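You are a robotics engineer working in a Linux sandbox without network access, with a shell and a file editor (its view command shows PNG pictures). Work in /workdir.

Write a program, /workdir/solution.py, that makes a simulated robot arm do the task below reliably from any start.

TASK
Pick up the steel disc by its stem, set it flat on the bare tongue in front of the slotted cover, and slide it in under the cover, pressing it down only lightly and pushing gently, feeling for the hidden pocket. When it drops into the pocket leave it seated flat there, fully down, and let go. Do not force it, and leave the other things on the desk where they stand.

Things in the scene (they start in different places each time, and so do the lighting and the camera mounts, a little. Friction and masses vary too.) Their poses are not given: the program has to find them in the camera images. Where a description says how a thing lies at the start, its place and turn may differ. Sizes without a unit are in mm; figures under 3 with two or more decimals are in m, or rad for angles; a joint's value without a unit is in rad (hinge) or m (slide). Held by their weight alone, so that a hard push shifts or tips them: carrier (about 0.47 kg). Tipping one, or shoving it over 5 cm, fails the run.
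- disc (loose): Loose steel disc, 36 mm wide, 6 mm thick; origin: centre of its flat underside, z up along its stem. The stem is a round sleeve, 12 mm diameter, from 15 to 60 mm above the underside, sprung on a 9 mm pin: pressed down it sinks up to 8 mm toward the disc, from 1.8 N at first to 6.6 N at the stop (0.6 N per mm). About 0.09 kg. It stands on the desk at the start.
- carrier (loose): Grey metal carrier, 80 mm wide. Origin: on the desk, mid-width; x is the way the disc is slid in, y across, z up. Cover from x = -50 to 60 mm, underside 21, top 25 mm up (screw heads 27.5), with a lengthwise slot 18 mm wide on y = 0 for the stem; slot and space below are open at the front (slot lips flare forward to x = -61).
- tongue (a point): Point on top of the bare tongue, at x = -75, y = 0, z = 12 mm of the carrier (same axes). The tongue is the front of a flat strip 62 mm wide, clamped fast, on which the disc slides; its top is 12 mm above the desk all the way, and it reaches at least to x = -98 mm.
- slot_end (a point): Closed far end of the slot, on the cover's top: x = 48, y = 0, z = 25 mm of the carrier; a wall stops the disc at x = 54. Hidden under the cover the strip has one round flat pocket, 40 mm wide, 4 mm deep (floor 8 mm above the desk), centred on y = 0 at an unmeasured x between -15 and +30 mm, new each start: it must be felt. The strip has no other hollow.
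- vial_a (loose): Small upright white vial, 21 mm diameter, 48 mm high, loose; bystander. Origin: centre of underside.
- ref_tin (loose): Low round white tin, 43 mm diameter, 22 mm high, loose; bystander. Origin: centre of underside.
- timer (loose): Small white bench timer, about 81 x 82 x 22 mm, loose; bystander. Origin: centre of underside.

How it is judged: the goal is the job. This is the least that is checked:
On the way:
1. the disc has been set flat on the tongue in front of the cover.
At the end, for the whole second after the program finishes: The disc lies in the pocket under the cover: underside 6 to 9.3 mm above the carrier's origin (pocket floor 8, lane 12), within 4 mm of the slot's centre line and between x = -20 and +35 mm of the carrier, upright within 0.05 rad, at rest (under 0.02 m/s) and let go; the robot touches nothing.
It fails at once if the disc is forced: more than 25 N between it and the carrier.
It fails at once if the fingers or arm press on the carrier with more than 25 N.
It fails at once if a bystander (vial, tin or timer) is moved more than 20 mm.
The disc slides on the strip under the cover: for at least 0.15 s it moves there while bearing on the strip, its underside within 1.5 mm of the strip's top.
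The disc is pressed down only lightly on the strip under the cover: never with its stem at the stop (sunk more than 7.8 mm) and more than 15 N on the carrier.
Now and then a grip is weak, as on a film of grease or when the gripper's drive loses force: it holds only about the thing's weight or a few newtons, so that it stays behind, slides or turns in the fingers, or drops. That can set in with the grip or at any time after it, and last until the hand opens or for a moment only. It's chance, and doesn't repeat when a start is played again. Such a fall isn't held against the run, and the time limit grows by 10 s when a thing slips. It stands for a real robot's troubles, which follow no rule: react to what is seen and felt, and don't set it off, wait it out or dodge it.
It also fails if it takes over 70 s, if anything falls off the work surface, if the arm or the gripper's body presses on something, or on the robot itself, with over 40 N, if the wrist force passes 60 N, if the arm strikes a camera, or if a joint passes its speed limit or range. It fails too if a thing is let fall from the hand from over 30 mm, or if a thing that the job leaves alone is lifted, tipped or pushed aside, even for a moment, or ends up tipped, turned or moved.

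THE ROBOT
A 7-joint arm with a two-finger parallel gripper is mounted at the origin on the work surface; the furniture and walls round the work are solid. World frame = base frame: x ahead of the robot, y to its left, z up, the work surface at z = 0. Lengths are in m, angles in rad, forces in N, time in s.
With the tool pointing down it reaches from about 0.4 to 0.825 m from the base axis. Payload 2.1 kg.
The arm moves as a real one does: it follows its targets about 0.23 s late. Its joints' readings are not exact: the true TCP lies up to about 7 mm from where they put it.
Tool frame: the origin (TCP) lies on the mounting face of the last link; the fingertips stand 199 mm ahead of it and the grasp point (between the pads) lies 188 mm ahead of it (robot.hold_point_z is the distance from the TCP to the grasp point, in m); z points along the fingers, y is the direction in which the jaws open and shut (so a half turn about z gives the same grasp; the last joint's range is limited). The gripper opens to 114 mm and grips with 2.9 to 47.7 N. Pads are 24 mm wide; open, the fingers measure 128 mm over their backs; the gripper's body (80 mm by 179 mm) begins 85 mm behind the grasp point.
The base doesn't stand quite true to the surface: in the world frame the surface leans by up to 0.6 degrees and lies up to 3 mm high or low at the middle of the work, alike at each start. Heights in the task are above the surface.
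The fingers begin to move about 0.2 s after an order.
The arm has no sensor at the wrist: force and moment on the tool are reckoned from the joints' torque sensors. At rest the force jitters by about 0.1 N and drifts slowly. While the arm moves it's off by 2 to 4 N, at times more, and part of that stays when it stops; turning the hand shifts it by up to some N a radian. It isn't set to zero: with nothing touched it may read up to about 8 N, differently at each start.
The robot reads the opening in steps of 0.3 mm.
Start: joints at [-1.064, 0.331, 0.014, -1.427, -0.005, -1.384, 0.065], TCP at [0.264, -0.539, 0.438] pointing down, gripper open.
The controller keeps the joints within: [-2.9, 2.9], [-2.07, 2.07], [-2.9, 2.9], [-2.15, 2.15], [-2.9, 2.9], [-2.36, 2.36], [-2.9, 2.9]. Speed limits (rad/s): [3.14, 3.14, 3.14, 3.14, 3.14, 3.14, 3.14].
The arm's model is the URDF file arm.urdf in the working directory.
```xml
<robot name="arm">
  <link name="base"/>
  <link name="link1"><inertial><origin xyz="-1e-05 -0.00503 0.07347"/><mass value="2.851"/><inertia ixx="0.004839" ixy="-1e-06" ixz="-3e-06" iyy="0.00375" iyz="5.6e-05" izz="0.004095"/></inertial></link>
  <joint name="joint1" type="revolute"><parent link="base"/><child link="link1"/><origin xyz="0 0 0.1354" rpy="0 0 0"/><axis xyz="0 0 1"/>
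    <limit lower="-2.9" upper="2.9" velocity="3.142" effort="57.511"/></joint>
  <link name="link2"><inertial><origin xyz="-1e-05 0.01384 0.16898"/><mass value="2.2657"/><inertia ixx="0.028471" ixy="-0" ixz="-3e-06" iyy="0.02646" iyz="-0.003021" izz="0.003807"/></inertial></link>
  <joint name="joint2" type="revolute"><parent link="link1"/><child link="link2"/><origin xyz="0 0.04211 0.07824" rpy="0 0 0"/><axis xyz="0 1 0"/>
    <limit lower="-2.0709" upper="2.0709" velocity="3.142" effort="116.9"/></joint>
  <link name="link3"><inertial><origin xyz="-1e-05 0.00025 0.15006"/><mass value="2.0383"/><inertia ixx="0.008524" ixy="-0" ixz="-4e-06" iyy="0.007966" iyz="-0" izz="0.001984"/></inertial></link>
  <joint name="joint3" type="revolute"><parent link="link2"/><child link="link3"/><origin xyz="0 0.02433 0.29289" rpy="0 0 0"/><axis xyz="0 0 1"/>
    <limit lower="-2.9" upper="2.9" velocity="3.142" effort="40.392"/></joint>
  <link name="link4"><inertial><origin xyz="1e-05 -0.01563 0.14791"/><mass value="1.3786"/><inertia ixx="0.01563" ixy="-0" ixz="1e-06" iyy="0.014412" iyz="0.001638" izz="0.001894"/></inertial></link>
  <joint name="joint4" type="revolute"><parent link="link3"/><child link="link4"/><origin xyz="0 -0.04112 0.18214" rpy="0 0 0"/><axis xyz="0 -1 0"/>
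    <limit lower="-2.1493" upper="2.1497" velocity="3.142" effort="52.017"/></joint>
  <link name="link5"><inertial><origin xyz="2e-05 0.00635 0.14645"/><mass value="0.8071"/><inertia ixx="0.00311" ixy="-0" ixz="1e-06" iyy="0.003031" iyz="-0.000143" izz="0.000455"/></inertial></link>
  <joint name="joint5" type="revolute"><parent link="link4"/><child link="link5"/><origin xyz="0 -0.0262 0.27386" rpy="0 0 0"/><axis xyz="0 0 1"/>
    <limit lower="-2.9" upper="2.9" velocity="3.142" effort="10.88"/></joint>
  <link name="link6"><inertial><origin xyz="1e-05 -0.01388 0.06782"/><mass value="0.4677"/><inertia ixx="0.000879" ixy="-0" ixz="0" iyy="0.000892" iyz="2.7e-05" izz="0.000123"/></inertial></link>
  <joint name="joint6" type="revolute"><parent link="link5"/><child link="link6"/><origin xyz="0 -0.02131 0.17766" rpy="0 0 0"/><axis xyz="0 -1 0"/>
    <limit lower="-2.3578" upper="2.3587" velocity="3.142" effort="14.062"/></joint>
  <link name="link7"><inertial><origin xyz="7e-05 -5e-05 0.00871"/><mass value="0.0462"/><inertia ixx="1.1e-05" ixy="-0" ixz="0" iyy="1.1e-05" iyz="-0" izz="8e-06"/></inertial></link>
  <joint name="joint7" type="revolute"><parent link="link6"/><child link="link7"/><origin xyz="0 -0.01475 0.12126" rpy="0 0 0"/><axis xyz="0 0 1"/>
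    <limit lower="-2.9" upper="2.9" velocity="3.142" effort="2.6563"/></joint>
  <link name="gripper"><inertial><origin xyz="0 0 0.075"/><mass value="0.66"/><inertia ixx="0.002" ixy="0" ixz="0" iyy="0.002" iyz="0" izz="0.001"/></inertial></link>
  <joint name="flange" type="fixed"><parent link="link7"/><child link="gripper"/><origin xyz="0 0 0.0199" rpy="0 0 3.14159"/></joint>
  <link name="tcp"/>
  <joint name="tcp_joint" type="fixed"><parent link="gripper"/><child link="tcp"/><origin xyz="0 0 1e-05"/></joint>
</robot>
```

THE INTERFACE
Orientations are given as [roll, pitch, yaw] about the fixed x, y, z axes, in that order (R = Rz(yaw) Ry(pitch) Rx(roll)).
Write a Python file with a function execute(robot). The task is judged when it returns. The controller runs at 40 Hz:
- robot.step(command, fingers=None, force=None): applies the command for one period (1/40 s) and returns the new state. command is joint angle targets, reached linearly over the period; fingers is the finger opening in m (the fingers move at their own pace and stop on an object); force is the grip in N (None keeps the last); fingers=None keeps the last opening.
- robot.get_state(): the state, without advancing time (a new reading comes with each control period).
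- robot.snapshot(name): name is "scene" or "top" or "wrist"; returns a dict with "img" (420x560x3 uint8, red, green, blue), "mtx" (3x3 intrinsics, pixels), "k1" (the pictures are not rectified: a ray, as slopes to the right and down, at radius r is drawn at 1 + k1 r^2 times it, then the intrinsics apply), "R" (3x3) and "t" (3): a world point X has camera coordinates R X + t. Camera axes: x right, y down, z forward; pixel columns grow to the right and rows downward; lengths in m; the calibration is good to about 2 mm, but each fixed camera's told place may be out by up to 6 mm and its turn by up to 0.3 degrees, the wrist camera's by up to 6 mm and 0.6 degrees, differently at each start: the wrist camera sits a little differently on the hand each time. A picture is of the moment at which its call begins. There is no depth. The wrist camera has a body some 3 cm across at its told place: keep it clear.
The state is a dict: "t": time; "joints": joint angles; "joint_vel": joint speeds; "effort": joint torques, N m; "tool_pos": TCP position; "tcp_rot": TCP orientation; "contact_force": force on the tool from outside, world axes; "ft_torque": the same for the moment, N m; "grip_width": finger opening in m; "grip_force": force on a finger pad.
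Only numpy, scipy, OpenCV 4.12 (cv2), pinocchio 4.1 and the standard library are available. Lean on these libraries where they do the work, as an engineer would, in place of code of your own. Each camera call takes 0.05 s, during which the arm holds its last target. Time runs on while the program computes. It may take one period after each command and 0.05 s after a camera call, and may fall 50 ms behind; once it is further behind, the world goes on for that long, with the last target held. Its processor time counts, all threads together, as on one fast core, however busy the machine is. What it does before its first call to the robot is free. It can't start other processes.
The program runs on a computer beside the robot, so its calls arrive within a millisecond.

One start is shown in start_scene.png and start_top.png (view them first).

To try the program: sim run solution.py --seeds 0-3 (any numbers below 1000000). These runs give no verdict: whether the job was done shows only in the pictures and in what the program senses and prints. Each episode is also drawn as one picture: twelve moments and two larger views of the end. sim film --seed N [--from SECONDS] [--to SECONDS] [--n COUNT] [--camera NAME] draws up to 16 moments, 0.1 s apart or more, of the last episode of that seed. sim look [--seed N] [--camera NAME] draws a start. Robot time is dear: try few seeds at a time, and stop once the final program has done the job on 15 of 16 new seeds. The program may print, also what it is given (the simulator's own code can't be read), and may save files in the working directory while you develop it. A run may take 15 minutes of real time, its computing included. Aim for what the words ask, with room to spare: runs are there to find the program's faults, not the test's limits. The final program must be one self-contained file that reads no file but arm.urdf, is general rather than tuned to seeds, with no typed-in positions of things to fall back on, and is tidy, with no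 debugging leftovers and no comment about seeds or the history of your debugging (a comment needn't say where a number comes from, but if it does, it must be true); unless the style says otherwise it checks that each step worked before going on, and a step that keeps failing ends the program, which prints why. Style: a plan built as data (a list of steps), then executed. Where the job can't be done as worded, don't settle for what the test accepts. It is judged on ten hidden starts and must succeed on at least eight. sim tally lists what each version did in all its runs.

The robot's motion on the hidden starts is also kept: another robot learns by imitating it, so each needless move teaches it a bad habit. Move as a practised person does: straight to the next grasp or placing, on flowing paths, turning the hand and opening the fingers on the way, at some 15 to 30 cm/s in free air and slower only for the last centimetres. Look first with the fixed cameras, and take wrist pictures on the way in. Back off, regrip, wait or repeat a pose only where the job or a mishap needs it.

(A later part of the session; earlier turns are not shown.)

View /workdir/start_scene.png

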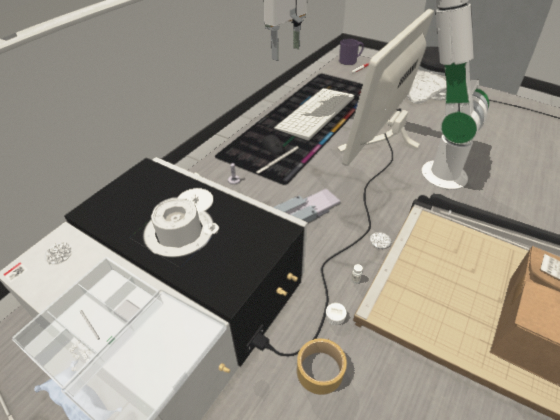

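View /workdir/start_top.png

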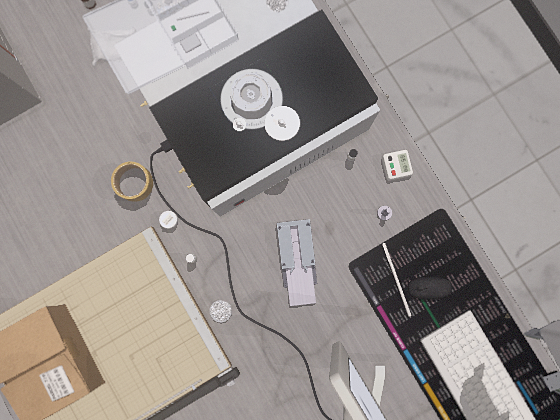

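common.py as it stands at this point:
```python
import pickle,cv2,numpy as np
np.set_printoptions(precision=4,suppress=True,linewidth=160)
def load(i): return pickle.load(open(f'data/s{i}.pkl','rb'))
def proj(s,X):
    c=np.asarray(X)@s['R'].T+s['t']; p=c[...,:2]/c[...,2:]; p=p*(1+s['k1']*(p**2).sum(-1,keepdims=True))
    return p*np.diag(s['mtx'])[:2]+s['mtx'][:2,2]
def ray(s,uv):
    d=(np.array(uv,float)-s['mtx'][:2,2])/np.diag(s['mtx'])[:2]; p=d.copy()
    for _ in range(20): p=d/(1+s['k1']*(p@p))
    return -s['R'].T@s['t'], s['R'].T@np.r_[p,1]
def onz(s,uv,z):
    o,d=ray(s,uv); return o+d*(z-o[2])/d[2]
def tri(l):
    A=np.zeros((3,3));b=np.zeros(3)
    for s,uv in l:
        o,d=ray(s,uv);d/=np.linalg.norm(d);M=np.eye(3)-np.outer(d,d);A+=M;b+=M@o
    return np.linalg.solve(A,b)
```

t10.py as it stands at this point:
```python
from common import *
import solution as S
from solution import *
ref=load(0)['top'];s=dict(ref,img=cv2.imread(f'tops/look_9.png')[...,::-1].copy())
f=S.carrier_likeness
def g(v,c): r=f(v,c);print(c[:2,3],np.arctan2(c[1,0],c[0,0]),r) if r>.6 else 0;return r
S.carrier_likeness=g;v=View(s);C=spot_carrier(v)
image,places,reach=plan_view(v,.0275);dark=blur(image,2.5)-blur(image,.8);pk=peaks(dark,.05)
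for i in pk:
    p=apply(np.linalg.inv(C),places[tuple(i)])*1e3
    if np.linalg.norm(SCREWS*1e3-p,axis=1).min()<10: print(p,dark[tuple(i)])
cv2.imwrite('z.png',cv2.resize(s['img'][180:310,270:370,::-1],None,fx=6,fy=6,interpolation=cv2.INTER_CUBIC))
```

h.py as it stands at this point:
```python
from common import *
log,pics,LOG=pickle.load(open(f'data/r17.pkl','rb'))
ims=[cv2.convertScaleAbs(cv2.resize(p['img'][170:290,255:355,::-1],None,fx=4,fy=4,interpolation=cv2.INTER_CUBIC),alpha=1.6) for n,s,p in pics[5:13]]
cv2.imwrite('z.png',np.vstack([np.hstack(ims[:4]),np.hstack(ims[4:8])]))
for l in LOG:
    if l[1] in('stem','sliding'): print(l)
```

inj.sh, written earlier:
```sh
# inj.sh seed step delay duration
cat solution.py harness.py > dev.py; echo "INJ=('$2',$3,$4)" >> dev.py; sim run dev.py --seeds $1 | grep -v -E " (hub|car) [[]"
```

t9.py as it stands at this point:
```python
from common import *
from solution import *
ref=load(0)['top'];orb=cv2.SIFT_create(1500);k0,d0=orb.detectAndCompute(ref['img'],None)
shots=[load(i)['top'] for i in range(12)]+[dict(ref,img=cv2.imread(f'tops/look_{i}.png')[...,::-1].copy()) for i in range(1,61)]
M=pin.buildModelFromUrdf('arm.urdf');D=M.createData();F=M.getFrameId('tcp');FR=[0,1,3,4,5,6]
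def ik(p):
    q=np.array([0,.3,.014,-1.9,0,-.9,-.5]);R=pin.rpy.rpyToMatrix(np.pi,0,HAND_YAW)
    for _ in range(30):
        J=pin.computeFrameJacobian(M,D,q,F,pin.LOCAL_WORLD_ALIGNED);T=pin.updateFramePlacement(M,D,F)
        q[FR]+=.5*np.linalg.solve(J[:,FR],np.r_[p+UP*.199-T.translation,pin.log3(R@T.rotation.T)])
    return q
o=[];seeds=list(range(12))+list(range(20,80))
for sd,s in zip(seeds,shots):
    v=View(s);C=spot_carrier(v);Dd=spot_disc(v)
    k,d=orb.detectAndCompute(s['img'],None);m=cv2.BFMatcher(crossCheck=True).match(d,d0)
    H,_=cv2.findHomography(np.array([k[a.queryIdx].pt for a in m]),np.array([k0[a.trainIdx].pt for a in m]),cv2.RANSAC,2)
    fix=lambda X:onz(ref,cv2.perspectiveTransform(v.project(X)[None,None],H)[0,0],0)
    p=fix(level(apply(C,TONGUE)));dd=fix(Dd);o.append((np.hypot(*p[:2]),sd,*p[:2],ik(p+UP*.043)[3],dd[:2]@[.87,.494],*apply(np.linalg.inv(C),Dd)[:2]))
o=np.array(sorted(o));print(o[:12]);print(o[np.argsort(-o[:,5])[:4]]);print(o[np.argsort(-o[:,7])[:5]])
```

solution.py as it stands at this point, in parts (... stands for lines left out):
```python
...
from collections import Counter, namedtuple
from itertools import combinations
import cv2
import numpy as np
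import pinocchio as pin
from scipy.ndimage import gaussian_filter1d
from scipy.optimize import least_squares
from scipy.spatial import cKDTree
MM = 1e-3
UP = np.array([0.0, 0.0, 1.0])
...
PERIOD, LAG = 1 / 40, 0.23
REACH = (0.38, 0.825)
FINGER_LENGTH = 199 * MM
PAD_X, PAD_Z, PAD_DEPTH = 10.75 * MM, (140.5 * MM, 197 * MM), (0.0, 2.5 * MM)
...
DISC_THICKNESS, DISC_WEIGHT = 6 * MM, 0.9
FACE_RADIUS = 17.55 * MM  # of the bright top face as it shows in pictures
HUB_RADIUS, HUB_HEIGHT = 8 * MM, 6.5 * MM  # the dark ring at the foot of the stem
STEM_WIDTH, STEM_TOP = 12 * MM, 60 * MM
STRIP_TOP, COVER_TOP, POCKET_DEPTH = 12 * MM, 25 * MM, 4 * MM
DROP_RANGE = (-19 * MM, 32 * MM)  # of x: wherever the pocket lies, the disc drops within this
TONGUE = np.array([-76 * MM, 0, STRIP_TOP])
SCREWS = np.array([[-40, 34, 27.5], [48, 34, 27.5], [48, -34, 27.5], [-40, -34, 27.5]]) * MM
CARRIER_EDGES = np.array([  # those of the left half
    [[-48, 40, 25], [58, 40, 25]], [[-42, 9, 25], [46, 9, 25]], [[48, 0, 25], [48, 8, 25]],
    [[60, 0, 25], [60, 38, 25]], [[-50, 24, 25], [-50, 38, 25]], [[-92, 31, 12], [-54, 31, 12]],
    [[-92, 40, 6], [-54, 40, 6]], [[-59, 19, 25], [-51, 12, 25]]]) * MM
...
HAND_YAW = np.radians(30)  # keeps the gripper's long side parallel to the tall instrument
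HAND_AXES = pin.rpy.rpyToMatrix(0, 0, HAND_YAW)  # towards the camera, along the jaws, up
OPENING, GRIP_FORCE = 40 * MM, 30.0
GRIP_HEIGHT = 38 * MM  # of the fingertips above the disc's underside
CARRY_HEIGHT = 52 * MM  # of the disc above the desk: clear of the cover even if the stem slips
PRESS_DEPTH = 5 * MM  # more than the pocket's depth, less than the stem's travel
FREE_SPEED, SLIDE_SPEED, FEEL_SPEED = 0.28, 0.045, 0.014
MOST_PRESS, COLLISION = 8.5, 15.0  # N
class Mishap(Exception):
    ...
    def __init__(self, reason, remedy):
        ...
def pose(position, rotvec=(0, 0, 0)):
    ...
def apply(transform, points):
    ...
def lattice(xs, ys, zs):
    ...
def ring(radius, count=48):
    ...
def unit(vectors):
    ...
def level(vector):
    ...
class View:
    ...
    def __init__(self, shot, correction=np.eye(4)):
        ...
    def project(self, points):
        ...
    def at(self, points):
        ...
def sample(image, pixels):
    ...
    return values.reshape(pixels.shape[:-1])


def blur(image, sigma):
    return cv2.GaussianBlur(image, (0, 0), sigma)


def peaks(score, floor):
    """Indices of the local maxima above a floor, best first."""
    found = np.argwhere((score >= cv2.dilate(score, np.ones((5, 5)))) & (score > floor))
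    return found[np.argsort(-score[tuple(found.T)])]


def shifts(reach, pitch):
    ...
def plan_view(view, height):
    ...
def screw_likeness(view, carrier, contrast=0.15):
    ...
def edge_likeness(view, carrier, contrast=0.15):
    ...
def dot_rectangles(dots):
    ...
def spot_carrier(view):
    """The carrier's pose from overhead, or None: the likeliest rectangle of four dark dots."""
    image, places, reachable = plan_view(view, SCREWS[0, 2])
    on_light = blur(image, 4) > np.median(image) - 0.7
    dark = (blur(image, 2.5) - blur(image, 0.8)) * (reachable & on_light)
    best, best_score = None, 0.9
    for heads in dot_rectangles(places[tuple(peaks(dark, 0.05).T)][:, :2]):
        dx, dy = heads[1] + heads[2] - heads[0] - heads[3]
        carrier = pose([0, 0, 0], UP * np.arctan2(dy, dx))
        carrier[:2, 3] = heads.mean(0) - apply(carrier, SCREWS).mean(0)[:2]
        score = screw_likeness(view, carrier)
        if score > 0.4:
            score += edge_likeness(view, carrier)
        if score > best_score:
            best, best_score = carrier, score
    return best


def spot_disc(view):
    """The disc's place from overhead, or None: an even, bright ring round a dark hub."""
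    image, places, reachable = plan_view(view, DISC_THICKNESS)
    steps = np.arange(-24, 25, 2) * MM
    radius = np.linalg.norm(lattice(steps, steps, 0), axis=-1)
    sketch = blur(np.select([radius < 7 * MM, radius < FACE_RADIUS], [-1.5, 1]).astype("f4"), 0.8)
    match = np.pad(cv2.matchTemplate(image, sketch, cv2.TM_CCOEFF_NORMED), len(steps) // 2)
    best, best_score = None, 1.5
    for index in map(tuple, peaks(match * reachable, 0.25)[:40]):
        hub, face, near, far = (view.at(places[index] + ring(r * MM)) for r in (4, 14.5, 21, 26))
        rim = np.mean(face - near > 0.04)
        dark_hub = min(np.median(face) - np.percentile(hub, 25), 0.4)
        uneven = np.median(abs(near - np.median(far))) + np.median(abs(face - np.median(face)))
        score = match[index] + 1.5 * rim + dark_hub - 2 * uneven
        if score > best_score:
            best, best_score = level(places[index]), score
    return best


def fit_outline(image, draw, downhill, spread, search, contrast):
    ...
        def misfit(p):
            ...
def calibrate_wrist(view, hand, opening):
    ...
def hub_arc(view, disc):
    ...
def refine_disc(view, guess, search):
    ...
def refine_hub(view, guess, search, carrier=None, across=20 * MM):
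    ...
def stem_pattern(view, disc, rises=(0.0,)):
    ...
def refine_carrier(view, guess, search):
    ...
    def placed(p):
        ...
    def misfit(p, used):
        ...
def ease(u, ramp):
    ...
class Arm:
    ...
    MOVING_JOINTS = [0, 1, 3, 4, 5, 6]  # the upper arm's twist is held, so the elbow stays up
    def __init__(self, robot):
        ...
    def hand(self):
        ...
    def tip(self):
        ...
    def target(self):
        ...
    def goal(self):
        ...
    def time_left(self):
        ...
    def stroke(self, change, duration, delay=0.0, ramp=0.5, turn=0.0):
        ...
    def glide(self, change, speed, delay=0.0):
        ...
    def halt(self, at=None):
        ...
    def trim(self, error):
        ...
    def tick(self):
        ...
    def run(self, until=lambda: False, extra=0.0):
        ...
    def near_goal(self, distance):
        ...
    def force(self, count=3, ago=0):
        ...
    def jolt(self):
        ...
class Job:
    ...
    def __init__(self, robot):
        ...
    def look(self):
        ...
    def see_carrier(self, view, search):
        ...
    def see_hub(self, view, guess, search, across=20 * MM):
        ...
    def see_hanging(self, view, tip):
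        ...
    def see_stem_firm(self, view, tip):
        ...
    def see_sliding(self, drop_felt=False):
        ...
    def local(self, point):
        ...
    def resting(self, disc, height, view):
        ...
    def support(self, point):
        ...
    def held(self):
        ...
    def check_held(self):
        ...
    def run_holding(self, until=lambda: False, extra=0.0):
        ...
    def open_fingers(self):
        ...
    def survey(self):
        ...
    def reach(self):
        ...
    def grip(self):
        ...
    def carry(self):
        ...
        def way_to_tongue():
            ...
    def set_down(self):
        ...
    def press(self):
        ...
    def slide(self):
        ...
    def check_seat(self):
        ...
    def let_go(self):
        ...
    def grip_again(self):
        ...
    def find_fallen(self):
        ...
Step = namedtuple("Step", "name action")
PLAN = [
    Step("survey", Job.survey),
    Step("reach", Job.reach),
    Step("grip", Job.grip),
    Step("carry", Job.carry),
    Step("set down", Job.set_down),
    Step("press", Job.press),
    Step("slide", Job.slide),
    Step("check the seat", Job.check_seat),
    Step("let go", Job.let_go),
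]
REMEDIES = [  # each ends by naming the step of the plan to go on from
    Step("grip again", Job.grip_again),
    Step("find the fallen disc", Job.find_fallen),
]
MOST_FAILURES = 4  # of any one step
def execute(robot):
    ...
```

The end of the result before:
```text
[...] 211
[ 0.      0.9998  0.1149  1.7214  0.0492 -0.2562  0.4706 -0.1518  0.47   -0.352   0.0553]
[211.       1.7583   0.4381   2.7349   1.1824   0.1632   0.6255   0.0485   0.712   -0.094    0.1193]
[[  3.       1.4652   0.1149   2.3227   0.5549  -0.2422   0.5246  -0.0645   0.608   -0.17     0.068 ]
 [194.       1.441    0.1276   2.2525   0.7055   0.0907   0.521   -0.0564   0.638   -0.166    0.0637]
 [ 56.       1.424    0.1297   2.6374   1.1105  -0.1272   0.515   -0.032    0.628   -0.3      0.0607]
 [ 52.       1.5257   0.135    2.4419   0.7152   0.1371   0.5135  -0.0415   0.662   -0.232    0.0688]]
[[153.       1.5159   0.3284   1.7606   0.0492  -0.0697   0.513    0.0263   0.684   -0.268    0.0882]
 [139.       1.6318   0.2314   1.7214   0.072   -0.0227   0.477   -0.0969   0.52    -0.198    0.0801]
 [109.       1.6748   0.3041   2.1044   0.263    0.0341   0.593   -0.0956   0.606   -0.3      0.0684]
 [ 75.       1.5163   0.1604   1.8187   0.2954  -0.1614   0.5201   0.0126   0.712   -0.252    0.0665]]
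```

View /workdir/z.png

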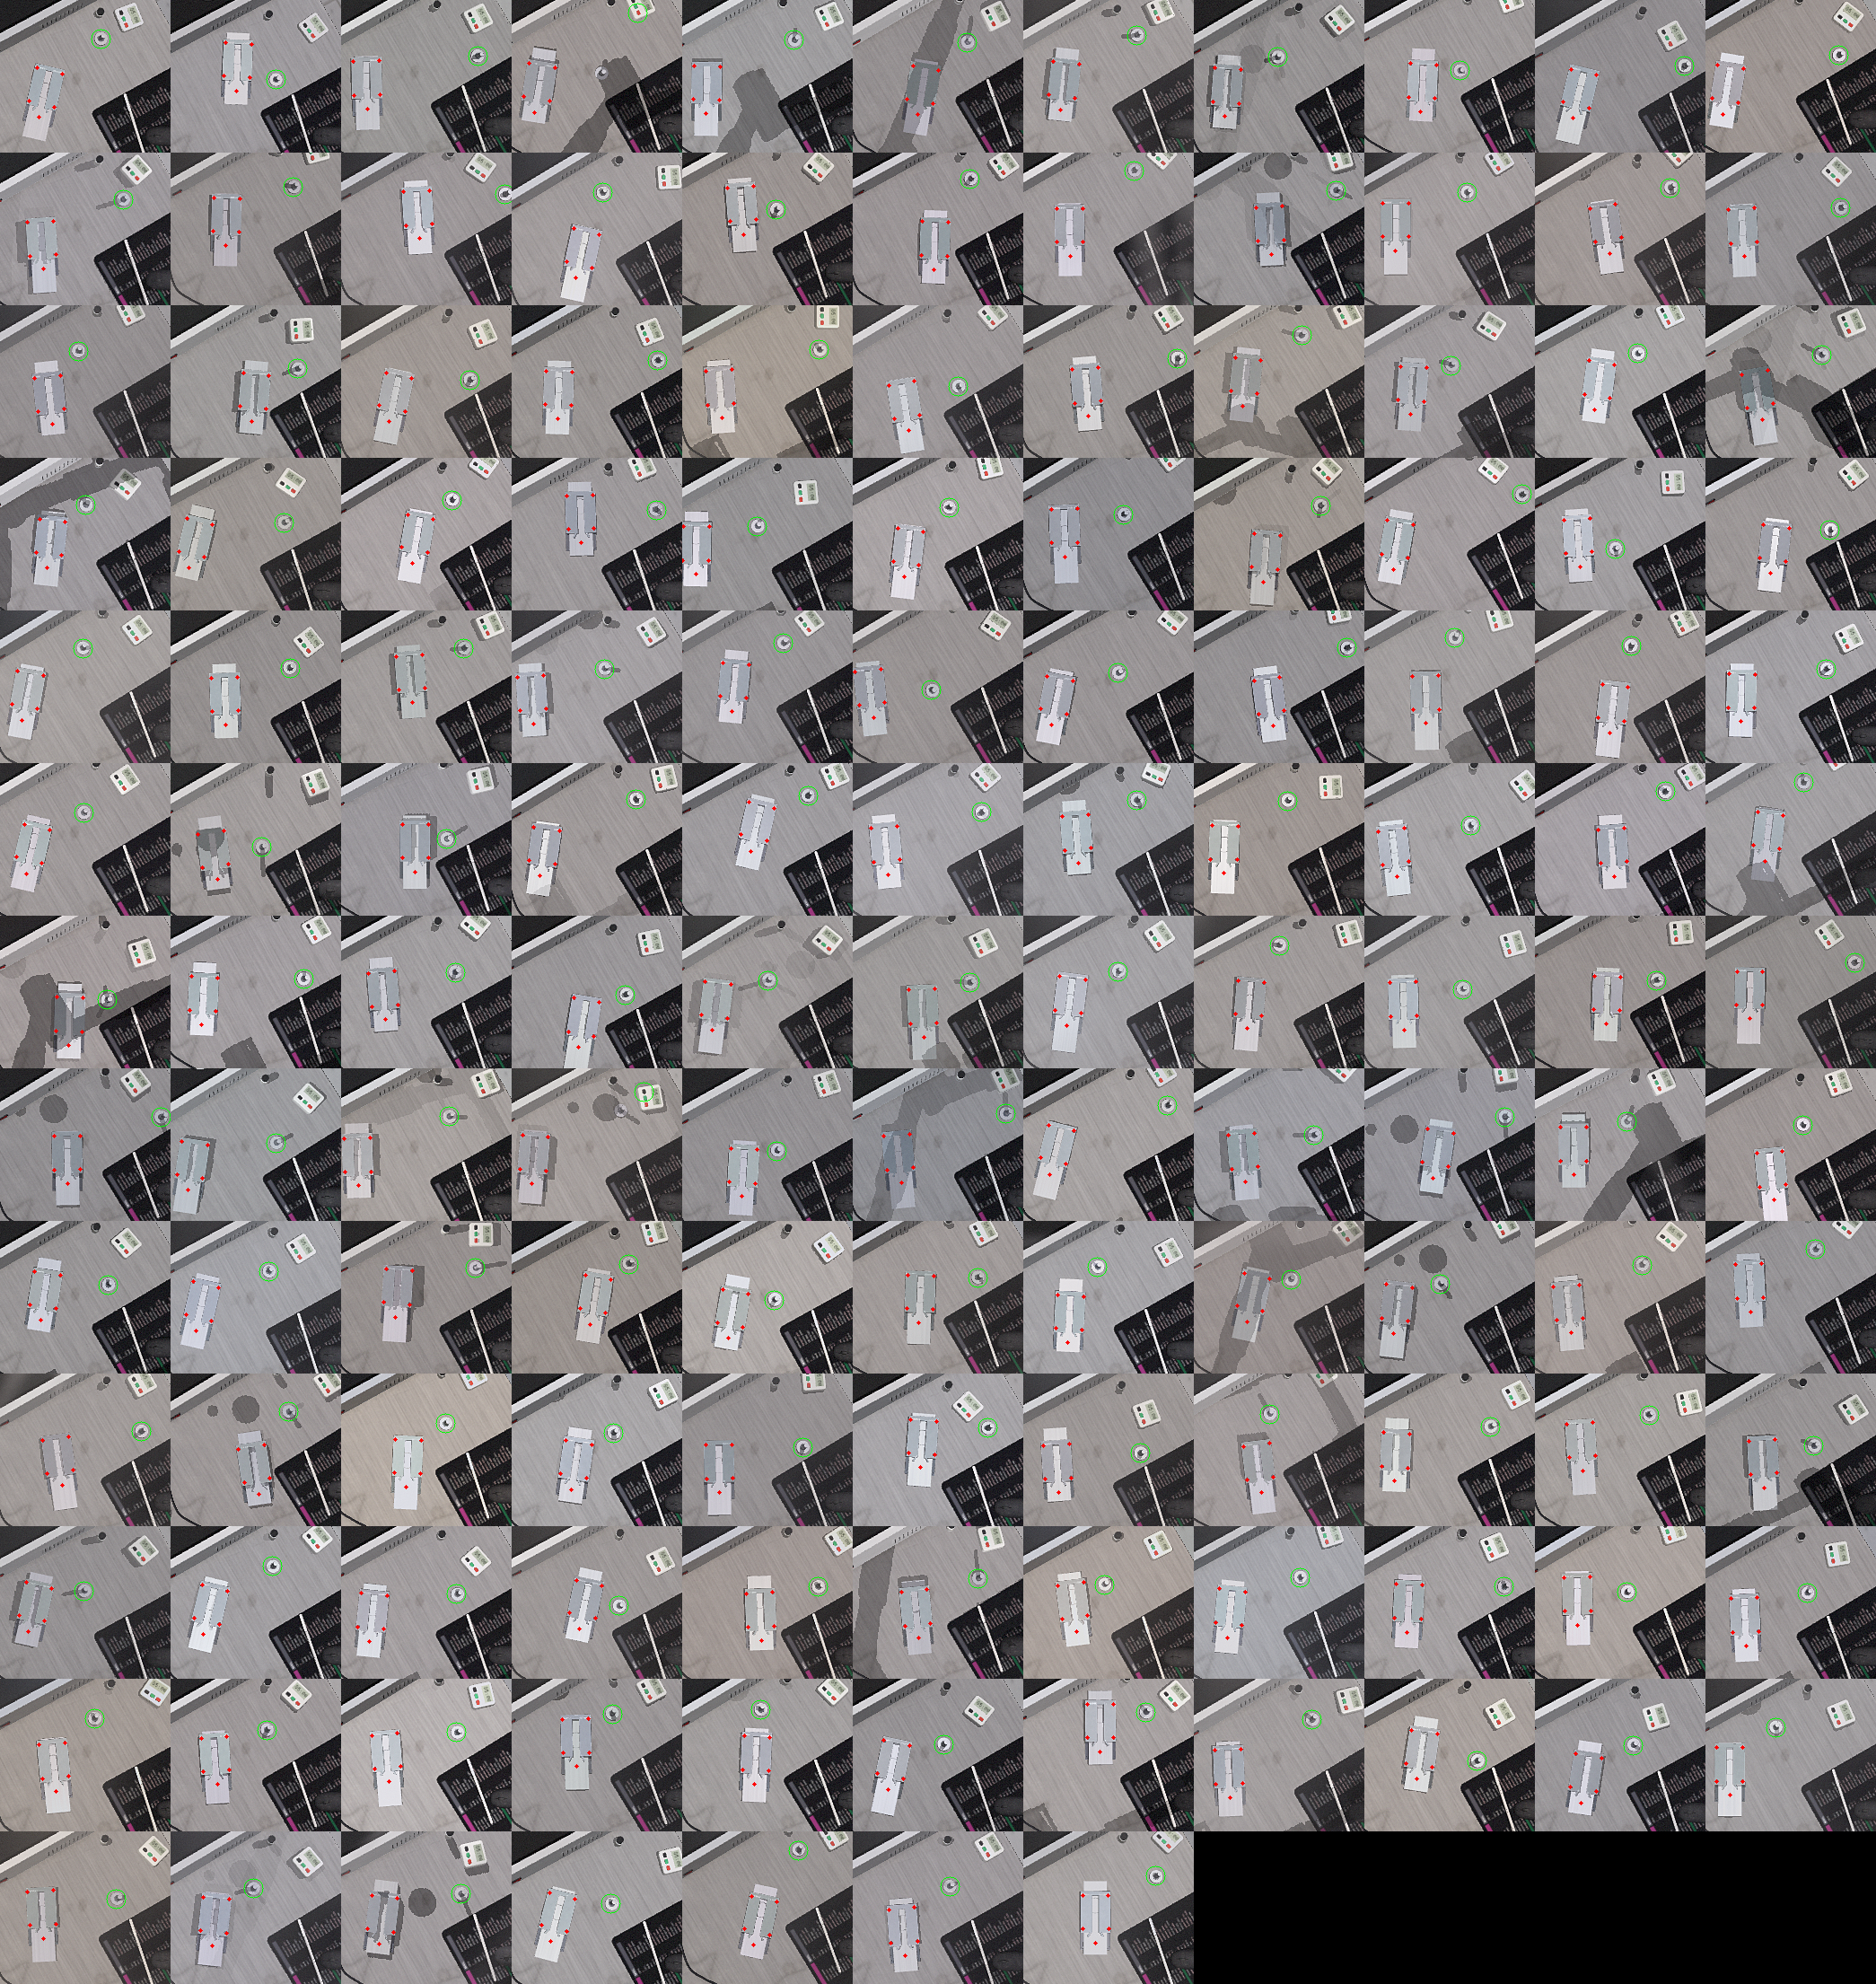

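```bash
cd /workdir; python3 - <<'E'
s=open('logged.py').read()
def sub(a,b):
    global s
    assert s.count(a)==1,a
    s=s.replace(a,b)
sub("an even, bright ring round a dark hub.","an even, bright, grey ring round a dark hub.")
sub("    best, best_score = None, 1.5\n","    chroma = np.ptp(blur(view.rgb, 0.8), axis=-1)\n    best, best_score = None, 1.3\n")
sub("        score = match[index] + 1.5 * rim + dark_hub - 2 * uneven\n","""        coloured = sample(chroma, view.project(places[index] + ring(13 * MM))).max() > 50
        score = match[index] + 1.5 * rim + dark_hub - 2 * uneven - coloured
""")
open('logged.py','w').write(s)
E
grep -v LOG logged.py > solution.py; python3 t11.py
cat > t10.py <<'E'
from common import *
from solution import *
ref=load(0)['top'];s=dict(ref,img=cv2.imread(f'pics/look_139.png')[...,::-1].copy())
v=View(s)
image,places,reach=plan_view(v,.0275);dark=blur(image,2.5)-blur(image,.8);pk=peaks(dark,.05)
im=cv2.resize(s['img'][180:320,250:390,::-1],None,fx=7,fy=7,interpolation=cv2.INTER_CUBIC)
for i in pk:
    p=np.int32((v.project(places[tuple(i)])-[250,180]+.5)*7);cv2.circle(im,tuple(p),int(dark[tuple(i)]*30),(0,0,255),1)
cv2.imwrite('z.png',im)
E
python3 t10.py
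```

View /workdir/z.png

```text
NONE 102 True False (np.float32(0.7785903), np.float64(-1.559560844536934), np.float64(0.2834550590165109), np.float64(-0.3915002524694671)) (np.float64(2.4263977646827697), np.float64(0.5960000000000003), np.float64(-0.2739999999999998))
211
[ 0.      0.9998  0.1149  1.4717  0.072  -0.2562  0.4706 -0.1518  0.47   -0.352   0.0769]
[211.       1.7583   0.4381   2.7349   1.3187   0.1632   0.6255   0.0485   0.698   -0.094    0.1429]
[[  3.       1.4652   0.1149   2.3227   0.7379  -0.2422   0.5246  -0.0645   0.608   -0.17     0.0858]
 [194.       1.441    0.1276   2.2525   0.8546   0.0907   0.521   -0.0564   0.638   -0.166    0.0899]
 [ 56.       1.424    0.1297   2.6374   1.2387  -0.1272   0.515   -0.032    0.628   -0.3      0.0891]
 [ 52.       1.5257   0.135    2.4419   0.7152   0.1371   0.5135  -0.0415   0.662   -0.232    0.0925]]
[[139.       1.6318   0.2314   1.7214   0.072   -0.0227   0.477   -0.0969   0.52    -0.198    0.1004]
 [ 75.       1.5163   0.1604   1.4717   0.0812  -0.1614   0.5201   0.0126   0.548   -0.15     0.0887]
 [153.       1.5159   0.3284   1.7114   0.1256  -0.0697   0.513    0.0263   0.632   -0.204    0.109 ]
 [103.       1.4096   0.1658   1.9013   0.3758  -0.0581   0.529   -0.0403   0.584   -0.144    0.0991]]
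```

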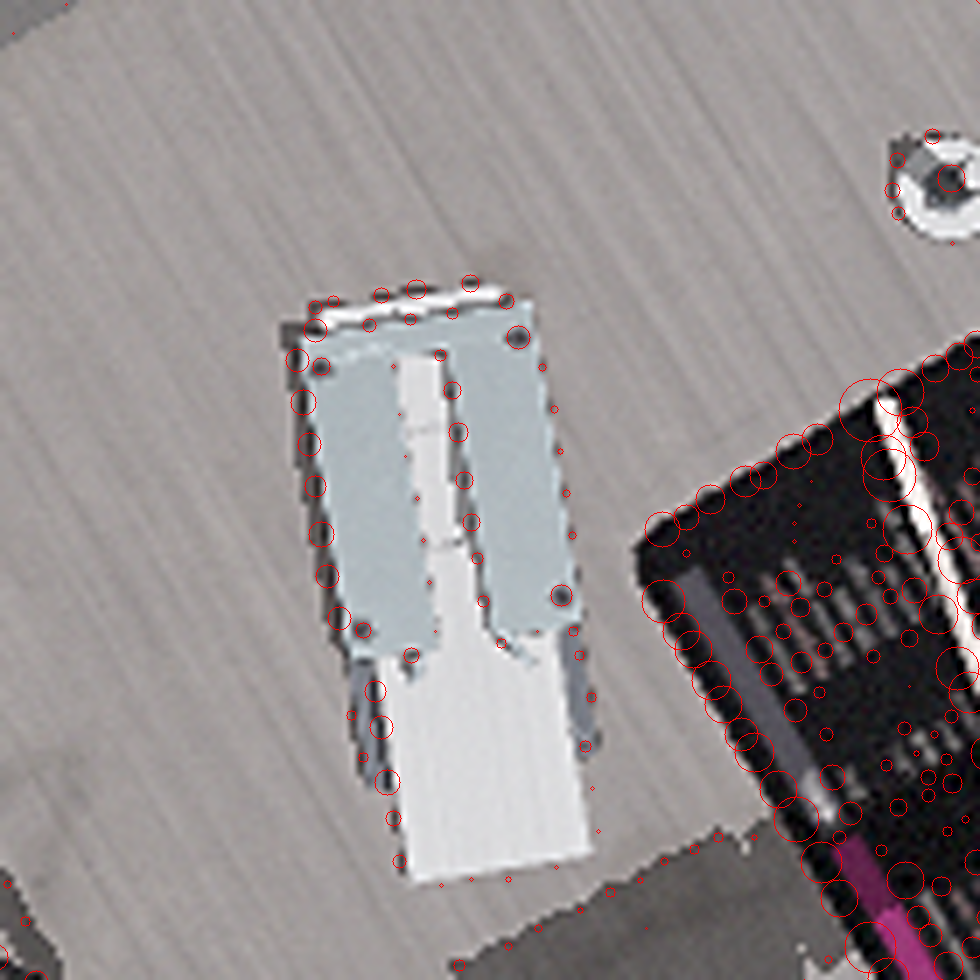

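```bash
cd /workdir; python3 - <<'E'
s=open('logged.py').read()
def sub(a,b):
    global s
    assert s.count(a)==1,a
    s=s.replace(a,b)
sub("    dark = (blur(image, 2.5) - blur(image, 0.8)) * (reachable & on_light)\n","    dark = spottiness(blur(image, 0.8)) * (reachable & on_light)\n")
sub("peaks(dark, 0.05)","peaks(dark, 0.025)")
sub("def peaks(",'''def spottiness(image):
    """The Hessian's lesser eigenvalue: large on dark spots, but not on dark lines or edges."""
    xx, xy, yy = (cv2.Sobel(image, -1, 2 - n, n, scale=0.25) for n in range(3))
    return (xx + yy) / 2 - np.hypot((xx - yy) / 2, xy)


def peaks(''')
sub("    chroma = np.ptp(blur(view.rgb, 0.8), axis=-1)\n","    red, green, _ = cv2.split(blur(view.rgb, 0.8))\n    chroma = np.abs(red - green)\n")
sub("max() > 50","max() > 40")
open('logged.py','w').write(s)
E
grep -v LOG logged.py > solution.py; python3 t11.py; python3 t9.py | tail -5;  awk 'length>100{print FILENAME": "FNR": "$0}' solution.py; python3 -m pyflakes solution.py 2>&1 | head -3
```

```text
212
[ 0.      1.2661  0.1149  1.4717  0.0812 -0.2562  0.4706 -0.1518  0.47   -0.352   0.0554]
[211.       1.7583   0.4381   2.7349   1.3187   0.1632   0.6255   0.0486   0.698   -0.094    0.0941]
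[[  3.       1.4652   0.1149   2.3227   0.7379  -0.2422   0.5246  -0.0645   0.608   -0.17     0.0759]
 [102.       1.4687   0.1208   2.4264   1.0444   0.1596   0.4916  -0.0986   0.596   -0.274    0.0654]
 [107.       1.4421   0.1378   2.5624   0.8693  -0.2311   0.5256   0.0199   0.572   -0.216    0.0715]
 [ 56.       1.3408   0.1404   2.6374   1.2387  -0.1386   0.515   -0.0324   0.628   -0.3      0.0616]]
[[ 75.       1.5267   0.1769   1.4717   0.0812  -0.15     0.52     0.0131   0.548   -0.15     0.0642]
 [153.       1.5218   0.2766   1.7114   0.1256  -0.0812   0.513    0.0268   0.632   -0.204    0.0758]
 [139.       1.6318   0.2314   1.7214   0.2962  -0.0227   0.477   -0.0969   0.52    -0.198    0.064 ]
 [103.       1.4625   0.2246   1.9013   0.3758  -0.0574   0.5295  -0.0403   0.584   -0.144    0.0669]]
[[ 0.4376 77.      0.4173 -0.1319 -2.0863  0.5036  0.1567  0.024 ]
 [ 0.4221 55.      0.3996 -0.136  -2.1224  0.485   0.1605  0.0017]
 [ 0.4404 25.      0.4198 -0.1329 -2.0799  0.4519  0.119  -0.0412]
 [ 0.4502 61.      0.435  -0.1161 -2.0567  0.4186  0.1205 -0.0686]
 [ 0.4372 24.      0.424  -0.1067 -2.0872  0.4609  0.1403 -0.0699]]
```

```bash
cd /workdir; sed -i "s|for i in range(1,61)\]|for i in range(1,61)]+[dict(ref,img=cv2.imread(f'pics/look_{i}.png')[...,::-1].copy()) for i in range(109,249)]|; s|list(range(20,80))|list(range(20,80))+list(range(200,340))|" t9.py; python3 t9.py | sed -n '1,3p;13,21p'; cat > h.py <<'E'
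from common import *
log,pics,LOG=pickle.load(open(f'data/r4.pkl','rb'))
cv2.imwrite('z.png',np.hstack([cv2.resize(cv2.convertScaleAbs(pics[k][2]['img'][...,::-1],alpha=1.3),None,fx=1.6,fy=1.6) for k in (2,3)]))
E
python3 h.py
```

View /workdir/z.png

```text
[[  0.421  288.       0.4004  -0.1301  -2.1249   0.4174   0.114   -0.0975]
 [  0.4217 301.       0.3969  -0.1423  -2.1234   0.4214   0.127   -0.1176]
 [  0.4218 242.       0.4215   0.0159  -2.1231   0.3659   0.1772  -0.3114]
[[  0.4403 274.       0.4362  -0.0598  -2.0801   0.5098   0.1541  -0.0673]
 [  0.4503   4.       0.4489  -0.0353  -2.0565   0.5067   0.159   -0.0971]
 [  0.4376  77.       0.4173  -0.1319  -2.0863   0.5036   0.1567   0.024 ]
 [  0.4609 326.       0.4481  -0.1077  -2.0313   0.4982   0.1225  -0.0076]]
[[  0.4376  77.       0.4173  -0.1319  -2.0863   0.5036   0.1567   0.024 ]
 [  0.4221  55.       0.3996  -0.136   -2.1224   0.485    0.1605   0.0017]
 [  0.4609 326.       0.4481  -0.1077  -2.0313   0.4982   0.1225  -0.0076]
 [  0.4259 214.       0.4187  -0.0779  -2.1136   0.4821   0.1604  -0.0205]
 [  0.4417 254.       0.4244  -0.1225  -2.0768   0.4777   0.1607  -0.0325]]
```

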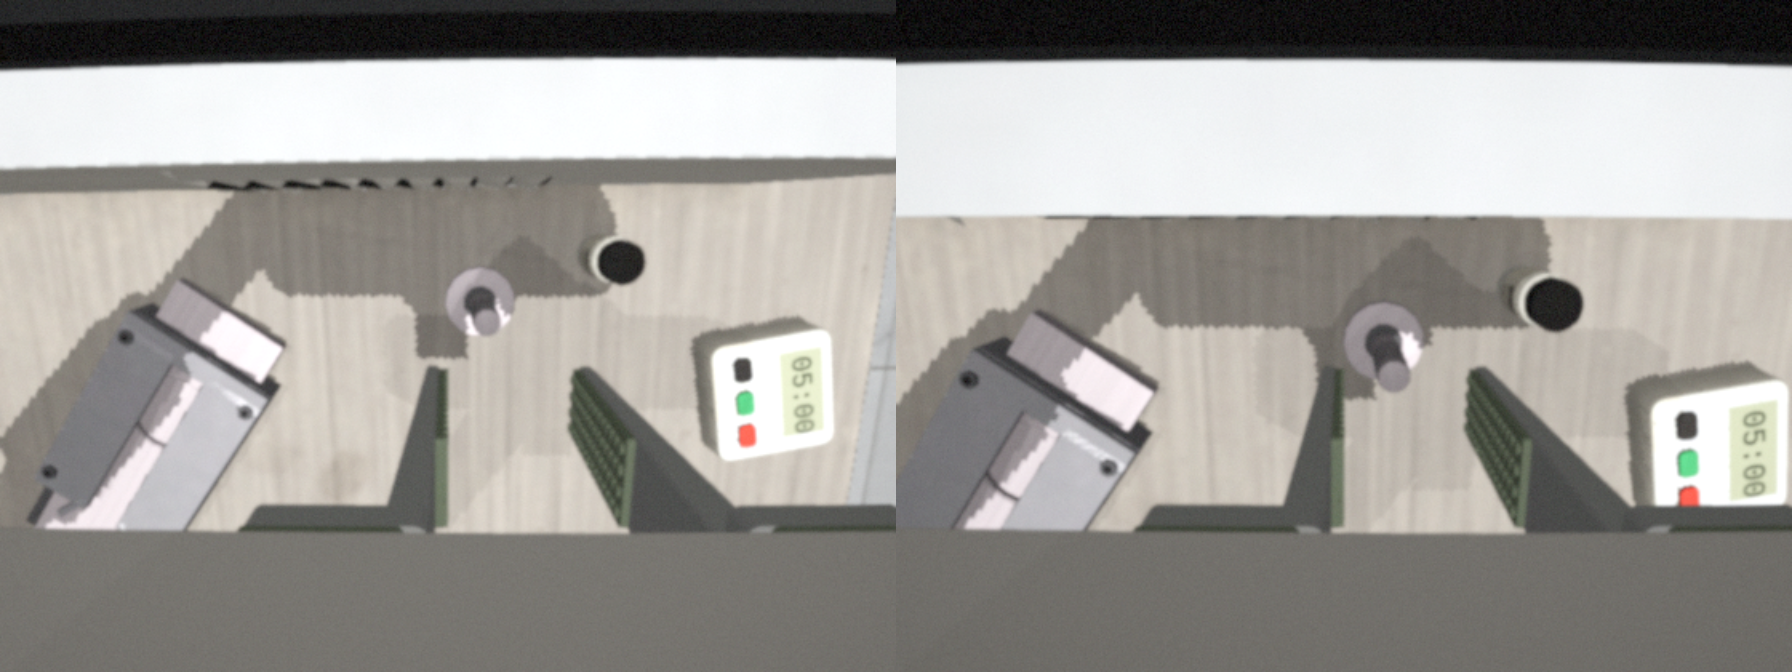

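```bash
cd /workdir; cat > h.py <<'E'
from common import *
from solution import *
log,pics,LOG=pickle.load(open(f'data/r4.pkl','rb'));corr=pose([l for l in LOG if l[1]=='cal'][0][2]*1e-3);n=np.array([.866,.5,0])
R=[]
for k in (2,3):
    v=View(pics[k][2],corr);s=dict(pics[k][2],R=v.extrinsic[:3,:3],t=v.extrinsic[:3,3]);g=np.diff(cv2.GaussianBlur(s['img'][:150,270:290,1].astype('f4'),(0,0),1).mean(1));R.append((s,g.argmax()+.5,g.argmin()+.5))
for z in (.17,.18,.185,.19,.2): print(z,[[round(onz(s,(280,e),z)@n,4) for e in (a,b)] for s,a,b in R])
print('camera z at grasp',min(st['tool_pos'][2] for q,f,st in log)-.0207)
E
python3 h.py; sed -n '55,330p' solution.py
```

```text
0.17 [[np.float64(0.5825), np.float64(0.5622)], [np.float64(0.5824), np.float64(0.5611)]]
0.18 [[np.float64(0.5803), np.float64(0.5614)], [np.float64(0.5801), np.float64(0.5613)]]
0.185 [[np.float64(0.5791), np.float64(0.5611)], [np.float64(0.5789), np.float64(0.5614)]]
0.19 [[np.float64(0.578), np.float64(0.5607)], [np.float64(0.5778), np.float64(0.5614)]]
0.2 [[np.float64(0.5757), np.float64(0.56)], [np.float64(0.5755), np.float64(0.5616)]]
camera z at grasp 0.21761400434104025
    def __init__(self, reason, remedy):
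        super().__init__(reason)
        self.remedy = remedy


# ---------------------------------------------------------------- geometry

def pose(position, rotvec=(0, 0, 0)):
    return pin.SE3(pin.exp3(np.array(rotvec, float)), np.array(position, float)).homogeneous


def apply(transform, points):
    return np.asarray(points) @ transform[:3, :3].T + transform[:3, 3]


def lattice(xs, ys, zs):
    return np.stack(np.meshgrid(xs, ys, np.atleast_1d(zs), indexing="ij"), -1).squeeze()


def ring(radius, count=48):
    angle = np.linspace(0, 2 * np.pi, count, endpoint=False)
    return radius * np.stack([np.cos(angle), np.sin(angle), 0 * angle], -1)


def unit(vectors):
    return vectors / np.linalg.norm(vectors, axis=-1, keepdims=True)


def level(vector):
    return vector * [1, 1, 0]


# ---------------------------------------------------------------- pictures

class View:
    """A picture with its camera model; `extrinsic` takes world points to the camera."""

    def __init__(self, shot, correction=np.eye(4)):
        self.rgb = shot["img"].astype(np.float32)
        self.log = np.log(cv2.cvtColor(self.rgb, cv2.COLOR_RGB2GRAY) + 8)
        self.focal, self.centre = np.diag(shot["mtx"])[:2], shot["mtx"][:2, 2]
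        self.k1 = shot["k1"]
        self.extrinsic = correction @ pin.SE3(np.array(shot["R"]), np.array(shot["t"])).homogeneous
        self.camera = np.linalg.inv(self.extrinsic)

    def project(self, points):
        seen = apply(self.extrinsic, points)
        slope = seen[..., :2] / seen[..., 2:]
        stretch = 1 + self.k1 * (slope ** 2).sum(-1, keepdims=True)
        return slope * stretch * self.focal + self.centre

    def at(self, points):
        """Log brightness at world points."""
        return sample(self.log, self.project(points))


def sample(image, pixels):
    """Bilinear samples of an image at an array of (column, row) places."""
    grid = pixels.astype(np.float32).reshape(-1, pixels.shape[-2], 2)
    values = cv2.remap(image, grid, None, cv2.INTER_LINEAR, borderMode=cv2.BORDER_REPLICATE)
    return values.reshape(pixels.shape[:-1])


def blur(image, sigma):
    return cv2.GaussianBlur(image, (0, 0), sigma)


def spottiness(image):
    """The Hessian's lesser eigenvalue: large on dark spots, but not on dark lines or edges."""
    xx, xy, yy = (cv2.Sobel(image, -1, 2 - n, n, scale=0.25) for n in range(3))
    return (xx + yy) / 2 - np.hypot((xx - yy) / 2, xy)


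def peaks(score, floor):
    """Indices of the local maxima above a floor, best first."""
    found = np.argwhere((score >= cv2.dilate(score, np.ones((5, 5)))) & (score > floor))
    return found[np.argsort(-score[tuple(found.T)])]


def shifts(reach, pitch):
    """A square of trial pixel shifts, shaped to add to an array of pixels."""
    steps = np.arange(-reach, reach + pitch / 2, pitch)
    return lattice(steps, steps, 0)[..., :2].reshape(-1, 1, 2)


def plan_view(view, height):
    """The desk redrawn from straight above: brightness, world places and a mask of the reach."""
    places = lattice(np.arange(0.25, REACH[1], 2 * MM), np.arange(-0.55, 0.55, 2 * MM), height)
    radius = np.hypot(places[..., 0], places[..., 1])
    return view.at(places), places, (radius > REACH[0]) & (radius < REACH[1])


def screw_likeness(view, carrier, contrast=0.15):
    """How well the dark screw heads of a carrier so placed show in the picture, at best 1."""
    heads = apply(carrier, SCREWS)
    darker = view.at(heads[:, None] + ring(5 * MM, 12)) - view.at(heads)[:, None]
    return np.clip(np.sort(darker)[:, :6] / contrast, -1, 1).mean()


def edge_likeness(view, carrier, contrast=0.15):
    """How well the edges of a carrier so placed show in the picture, at best 1."""
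    edges = []
    for start, end in np.vstack([CARRIER_EDGES, CARRIER_EDGES * [1, -1, 1]]):
        along = unit(end - start)
        across = np.cross(along, UP)
        points = np.linspace(start, end, int(np.linalg.norm(end - start) / (2 * MM)))
        probes = points + np.array([across, -across, along, -along])[:, None] * 2 * MM
        shade = view.at(apply(carrier, probes))
        over, beside = np.minimum(np.abs(shade[::2] - shade[1::2]) / contrast, 1).mean(1)
        edges.append(over - beside / 2)
    return np.mean(edges)


def dot_rectangles(dots):
    """Fours of the dots (darkest first) that lie as SCREWS do, each taken from either end."""
    tree = cKDTree(dots)
    width, length = SCREWS[0, 1] - SCREWS[3, 1], SCREWS[1, 0] - SCREWS[0, 0]
    near = tree.query_pairs(width + 4 * MM, output_type="ndarray")
    near = np.vstack([near, near[:, ::-1]])
    across = dots[near[:, 0]] - dots[near[:, 1]]
    expected = dots[near] + across[:, None, ::-1] * [1, -1] * length / width
    far = tree.query(expected, k=3, distance_upper_bound=8 * MM)[1].min(-1)
    fits = (np.linalg.norm(across, axis=1) > width - 4 * MM) & (far.max(1) < len(dots))
    fours = np.c_[near[:, 0], far, near[:, 1]][fits]
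    return dots[np.unique(np.vstack([fours, np.roll(fours, 2, axis=1)]), axis=0)]


def spot_carrier(view):
    """The carrier's pose from overhead, or None: the likeliest rectangle of four dark dots."""
    image, places, reachable = plan_view(view, SCREWS[0, 2])
    on_light = blur(image, 4) > np.median(image) - 0.7
    dark = spottiness(blur(image, 0.8)) * (reachable & on_light)
    best, best_score = None, 0.9
    for heads in dot_rectangles(places[tuple(peaks(dark, 0.025).T)][:, :2]):
        dx, dy = heads[1] + heads[2] - heads[0] - heads[3]
        carrier = pose([0, 0, 0], UP * np.arctan2(dy, dx))
        carrier[:2, 3] = heads.mean(0) - apply(carrier, SCREWS).mean(0)[:2]
        score = screw_likeness(view, carrier)
        if score > 0.4:
            score += edge_likeness(view, carrier)
        if score > best_score:
            best, best_score = carrier, score
    return best


def spot_disc(view):
    """The disc's place from overhead, or None: an even, bright, grey ring round a dark hub."""
    image, places, reachable = plan_view(view, DISC_THICKNESS)
    steps = np.arange(-24, 25, 2) * MM
    radius = np.linalg.norm(lattice(steps, steps, 0), axis=-1)
    sketch = blur(np.select([radius < 7 * MM, radius < FACE_RADIUS], [-1.5, 1]).astype("f4"), 0.8)
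    match = np.pad(cv2.matchTemplate(image, sketch, cv2.TM_CCOEFF_NORMED), len(steps) // 2)
    red, green, _ = cv2.split(blur(view.rgb, 0.8))
    chroma = np.abs(red - green)
    best, best_score = None, 1.3
    for index in map(tuple, peaks(match * reachable, 0.25)[:40]):
        hub, face, near, far = (view.at(places[index] + ring(r * MM)) for r in (4, 14.5, 21, 26))
        rim = np.mean(face - near > 0.04)
        dark_hub = min(np.median(face) - np.percentile(hub, 25), 0.4)
        uneven = np.median(abs(near - np.median(far))) + np.median(abs(face - np.median(face)))
        coloured = sample(chroma, view.project(places[index] + ring(13 * MM))).max() > 40
        score = match[index] + 1.5 * rim + dark_hub - 2 * uneven - coloured
        if score > best_score:
            best, best_score = level(places[index]), score
    return best


def fit_outline(image, draw, downhill, spread, search, contrast):
    """Fit the outline draw(parameters) to edges where the image falls along `downhill`.

    Each parameter is expected within about its `spread` of zero, and the outline within `search`
    pixels of draw(0). Returns the parameters, and for each point whether it lies on an edge.
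    """
    scaled = np.zeros(len(spread))
    trials = draw(scaled) + shifts(search, 1.5)
    fall = sample(image, trials - 1.5 * downhill) - sample(image, trials + 1.5 * downhill)
    pixels = trials[np.clip(fall, -contrast, contrast).mean(1).argmax()]
    for reach in (min(search, 5), 2.5, 2):
        offsets = np.arange(-reach - 1, reach + 1.1, 0.25)
        profile = sample(image, pixels[:, None] + downhill[:, None] * offsets[:, None])
        fall = profile[:, :-8] - profile[:, 8:]
        steepest = fall.argmax(1)
        edge = pixels + downhill * offsets[steepest + 4, None]
        weight = np.clip(3 * fall.max(1) / contrast - 0.5, 0, 1)
        weight[(steepest == 0) | (steepest == fall.shape[1] - 1)] = 0

        def misfit(p):
            return np.r_[weight * np.sum((draw(p * spread) - edge) * downhill, 1), 0.4 * p]

        scaled = least_squares(misfit, scaled, loss="soft_l1", f_scale=0.4, max_nfev=8, ftol=1e-3).x
        pixels = draw(scaled * spread)
    return scaled * spread, (weight > 0.5) & (np.abs(np.sum((pixels - edge) * downhill, 1)) < 1)


def calibrate_wrist(view, hand, opening):
    """The shift of the wrist camera that puts the green pads where it sees them, or None."""
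    tint = view.rgb[::8, ::8].mean((0, 1))
    red, green, blue = cv2.split(blur(view.rgb * (tint.mean() / tint), 0.8))
    greenness = np.minimum(green - 0.6 * red - 0.4 * blue, green - blue) / (green + 100)
    points, outward = [], []
    for side in (-1, 1):
        box = lattice([-PAD_X, PAD_X], side * (opening / 2 + np.array(PAD_DEPTH)), PAD_Z)
        box = apply(hand, box.reshape(-1, 3))
        hull = box[cv2.convexHull(view.project(box).astype("f4"), returnPoints=False).ravel()]
        for start, end in zip(hull, np.roll(hull, -1, 0)):
            du, dv = view.project(end) - view.project(start)
            count = int(np.hypot(du, dv) / 3)
            if count > 4:
                points.extend(np.linspace(start, end, count + 4)[2:-2])
                outward.extend([[dv, -du]] * count)
    points = np.array(points)
    shift, on_edge = fit_outline(
        np.clip(greenness, 0, 0.15), lambda p: view.project(points + view.camera[:3, :3] @ p),
        unit(np.array(outward)), np.full(3, 4 * MM), search=18, contrast=0.035)
    return pose(shift) if on_edge.mean() > 0.3 else None


def hub_arc(view, disc):
    """Points of the hub's edge on the camera's side of the stem, and their inward normals."""
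    spokes = ring(1, 72)
    spokes = spokes[spokes @ unit(level(view.camera[:3, 3] - disc)) > 0.1]
    centre = disc + UP * HUB_HEIGHT
    points = centre + spokes * HUB_RADIUS
    return points, unit(view.project(centre) - view.project(points))


def refine_disc(view, guess, search):
    """The disc's place from its rim and hub in a wrist picture, or None. `search` is in pixels."""
    rim = guess + UP * DISC_THICKNESS + ring(FACE_RADIUS, 72)
    hub, inward = hub_arc(view, guess)
    outward = unit(view.project(rim) - view.project(rim.mean(0)))
    points = np.vstack([rim, hub])
    shift, on_edge = fit_outline(
        blur(view.log, 0.7), lambda p: view.project(points + p), np.vstack([outward, inward]),
        np.array([20, 20, 3]) * MM, search, contrast=0.15)
    on_rim, on_hub = on_edge[:len(rim)].mean(), on_edge[len(rim):].mean()
    return guess + shift if min(on_rim, on_hub) > 0.45 and abs(shift[2]) < 12 * MM else None


def refine_hub(view, guess, search, carrier=None, across=20 * MM):
    """The place of a disc of known height from its hub alone, or None.

    With a carrier, only the part that shows through its slot is used. `across` is how far the
    disc may be from the guess in the direction in which the jaws shut.
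    """
    hub, inward = hub_arc(view, guess)
    if carrier is not None:
        showing = np.abs((hub - guess) @ carrier[:3, 1] + 2 * MM) < 6.5 * MM
        hub, inward = hub[showing], inward[showing]
    axes = HAND_AXES[:, :2]
    shift, on_edge = fit_outline(
        blur(view.log, 0.7), lambda p: view.project(hub + axes @ p), inward,
        np.array([20 * MM, across]), search, contrast=0.4)
    enough = 0.6 if search < 5 else 0.85  # a wider search turns up more look-alikes
    return guess + axes @ shift if on_edge.mean() > enough else None


def stem_pattern(view, disc, rises=(0.0,)):
    """The edges up the front of the stem, as one row for each height by which it may have risen."""
    front = lattice(STEM_WIDTH / 2, np.array([-3, -1, 1]) * MM, np.arange(12, 70) * MM)
    points = disc + front @ HAND_AXES.T + np.outer(rises, UP)[:, None, None]
    return gaussian_filter1d(view.at(points).mean(1), 1.5, axis=1, order=1)


def refine_carrier(view, guess, search):
    """The carrier's pose from the screw sockets in a wrist picture, or None."""
    dark = blur(view.log, 3.0) - blur(view.log, 1.3)
    trials = view.project(apply(guess, SCREWS)) + shifts(search, 2)
    nearby = sample(cv2.dilate(dark, np.ones((5, 5))), trials)
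    trials = trials[np.minimum(nearby, 0.35).sum(1).argmax()] + shifts(6, 1)
    response = sample(dark, trials)
    pixels, strength = trials[response.argmax(0), np.arange(len(SCREWS))], response.max(0)
    for _ in range(3):
        trials = pixels + shifts(2.5, 0.5)
        weight = np.maximum(sample(dark, trials) - 0.6 * strength, 1e-9)[..., None]
        pixels = (trials * weight).sum(0) / weight.sum(0)
```

```bash
cd /workdir; sed -i 's/cat solution.py/cat logged.py/' inj.sh; ./inj.sh 7 carry 1.72 0.25 | grep -v -E " (stem|sliding) [-[0-9]"; ./inj.sh 7 carry 1.95 0.1 | grep -v -E " (stem) [-0-9]"
```

```text
seed 7: ran (14.96 s, 0.13 s of it while the program computed)
  peaks (forces smoothed over 0.04 s; joint_speed as a share of its limit): {'wrist_N': 4.95, 'joint_speed': 0.3}
  printed:
    The disc or the carrier is not seen as expected: feeling down from higher up.
    At 'carry': the disc has slipped out of the fingers. Next: find the fallen disc.
    The disc is seated at x = -14 mm of the carrier.
    run 20
    0.0 == survey
    0.1 cal [-1.41 -0.13 -1.82] 0.69
    0.17 == reach
    2.4 disc [ 576. -238.    0.] [-1.55  3.42  4.28] 0.86 1.0
    2.7 disc [ 574.45 -234.58    4.28] [ 0.11 -0.18 -1.42] 0.74 1.0
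    3.0 == grip
    3.5 == carry
    5.75 == find the fallen disc
    7.01 disc [441.81   3.84   2.59] [ -1.11 -57.74 -13.  ] 0.1 0.76
    7.01 == reach
    8.23 == grip
    8.78 == press
    9.31 == slide
    12.11 drop [-15.41  -0.81  11.79]
    12.11 == check the seat
    12.48 == let go
    13.66 final [-14.08  -0.73   8.  ]
seed 7 drawn, picture: /workdir/pics/film_34_7.png
1 run
seed 7: ran (12.97 s, 0.07 s of it while the program computed)
  peaks (forces smoothed over 0.04 s; joint_speed as a share of its limit): {'wrist_N': 5.23, 'joint_speed': 0.3}
  printed:
    At 'set down': the stem has slid in the fingers. Next: grip again.
    The disc is seated at x = -14 mm of the carrier.
    run 21
    0.0 == survey
    0.1 cal [-1.41 -0.13 -1.82] 0.69
    0.17 == reach
    2.39 disc [ 576. -238.    0.] [-1.66  3.4   3.49] 0.88 1.0
    2.69 disc [ 574.34 -234.6     3.49] [ 0.22 -0.16 -0.61] 0.71 1.0
    2.99 == grip
    3.49 == carry
    5.69 == set down
    5.82 touch [-74.75  -0.92  31.15]
    5.82 == grip again
    6.89 == grip
    7.44 == press
    8.07 sliding [-73.34  -0.91  12.03] 0.14 0.05 False
    8.07 == slide
    9.39 sliding [-31.44  -0.33  12.02] 0.26 -0.36 False
    9.94 sliding [-19.01  -0.06  12.  ] 0.09 -0.26 False
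    10.12 drop [-15.89  -0.06  11.88]
    10.12 == check the seat
    10.49 sliding [-13.68   0.64  12.03] 0.07 1.39 False
    10.49 == let go
    11.67 final [-14.44   0.     8.  ]
seed 7 drawn, picture: /workdir/pics/film_35_7.png
1 run
```

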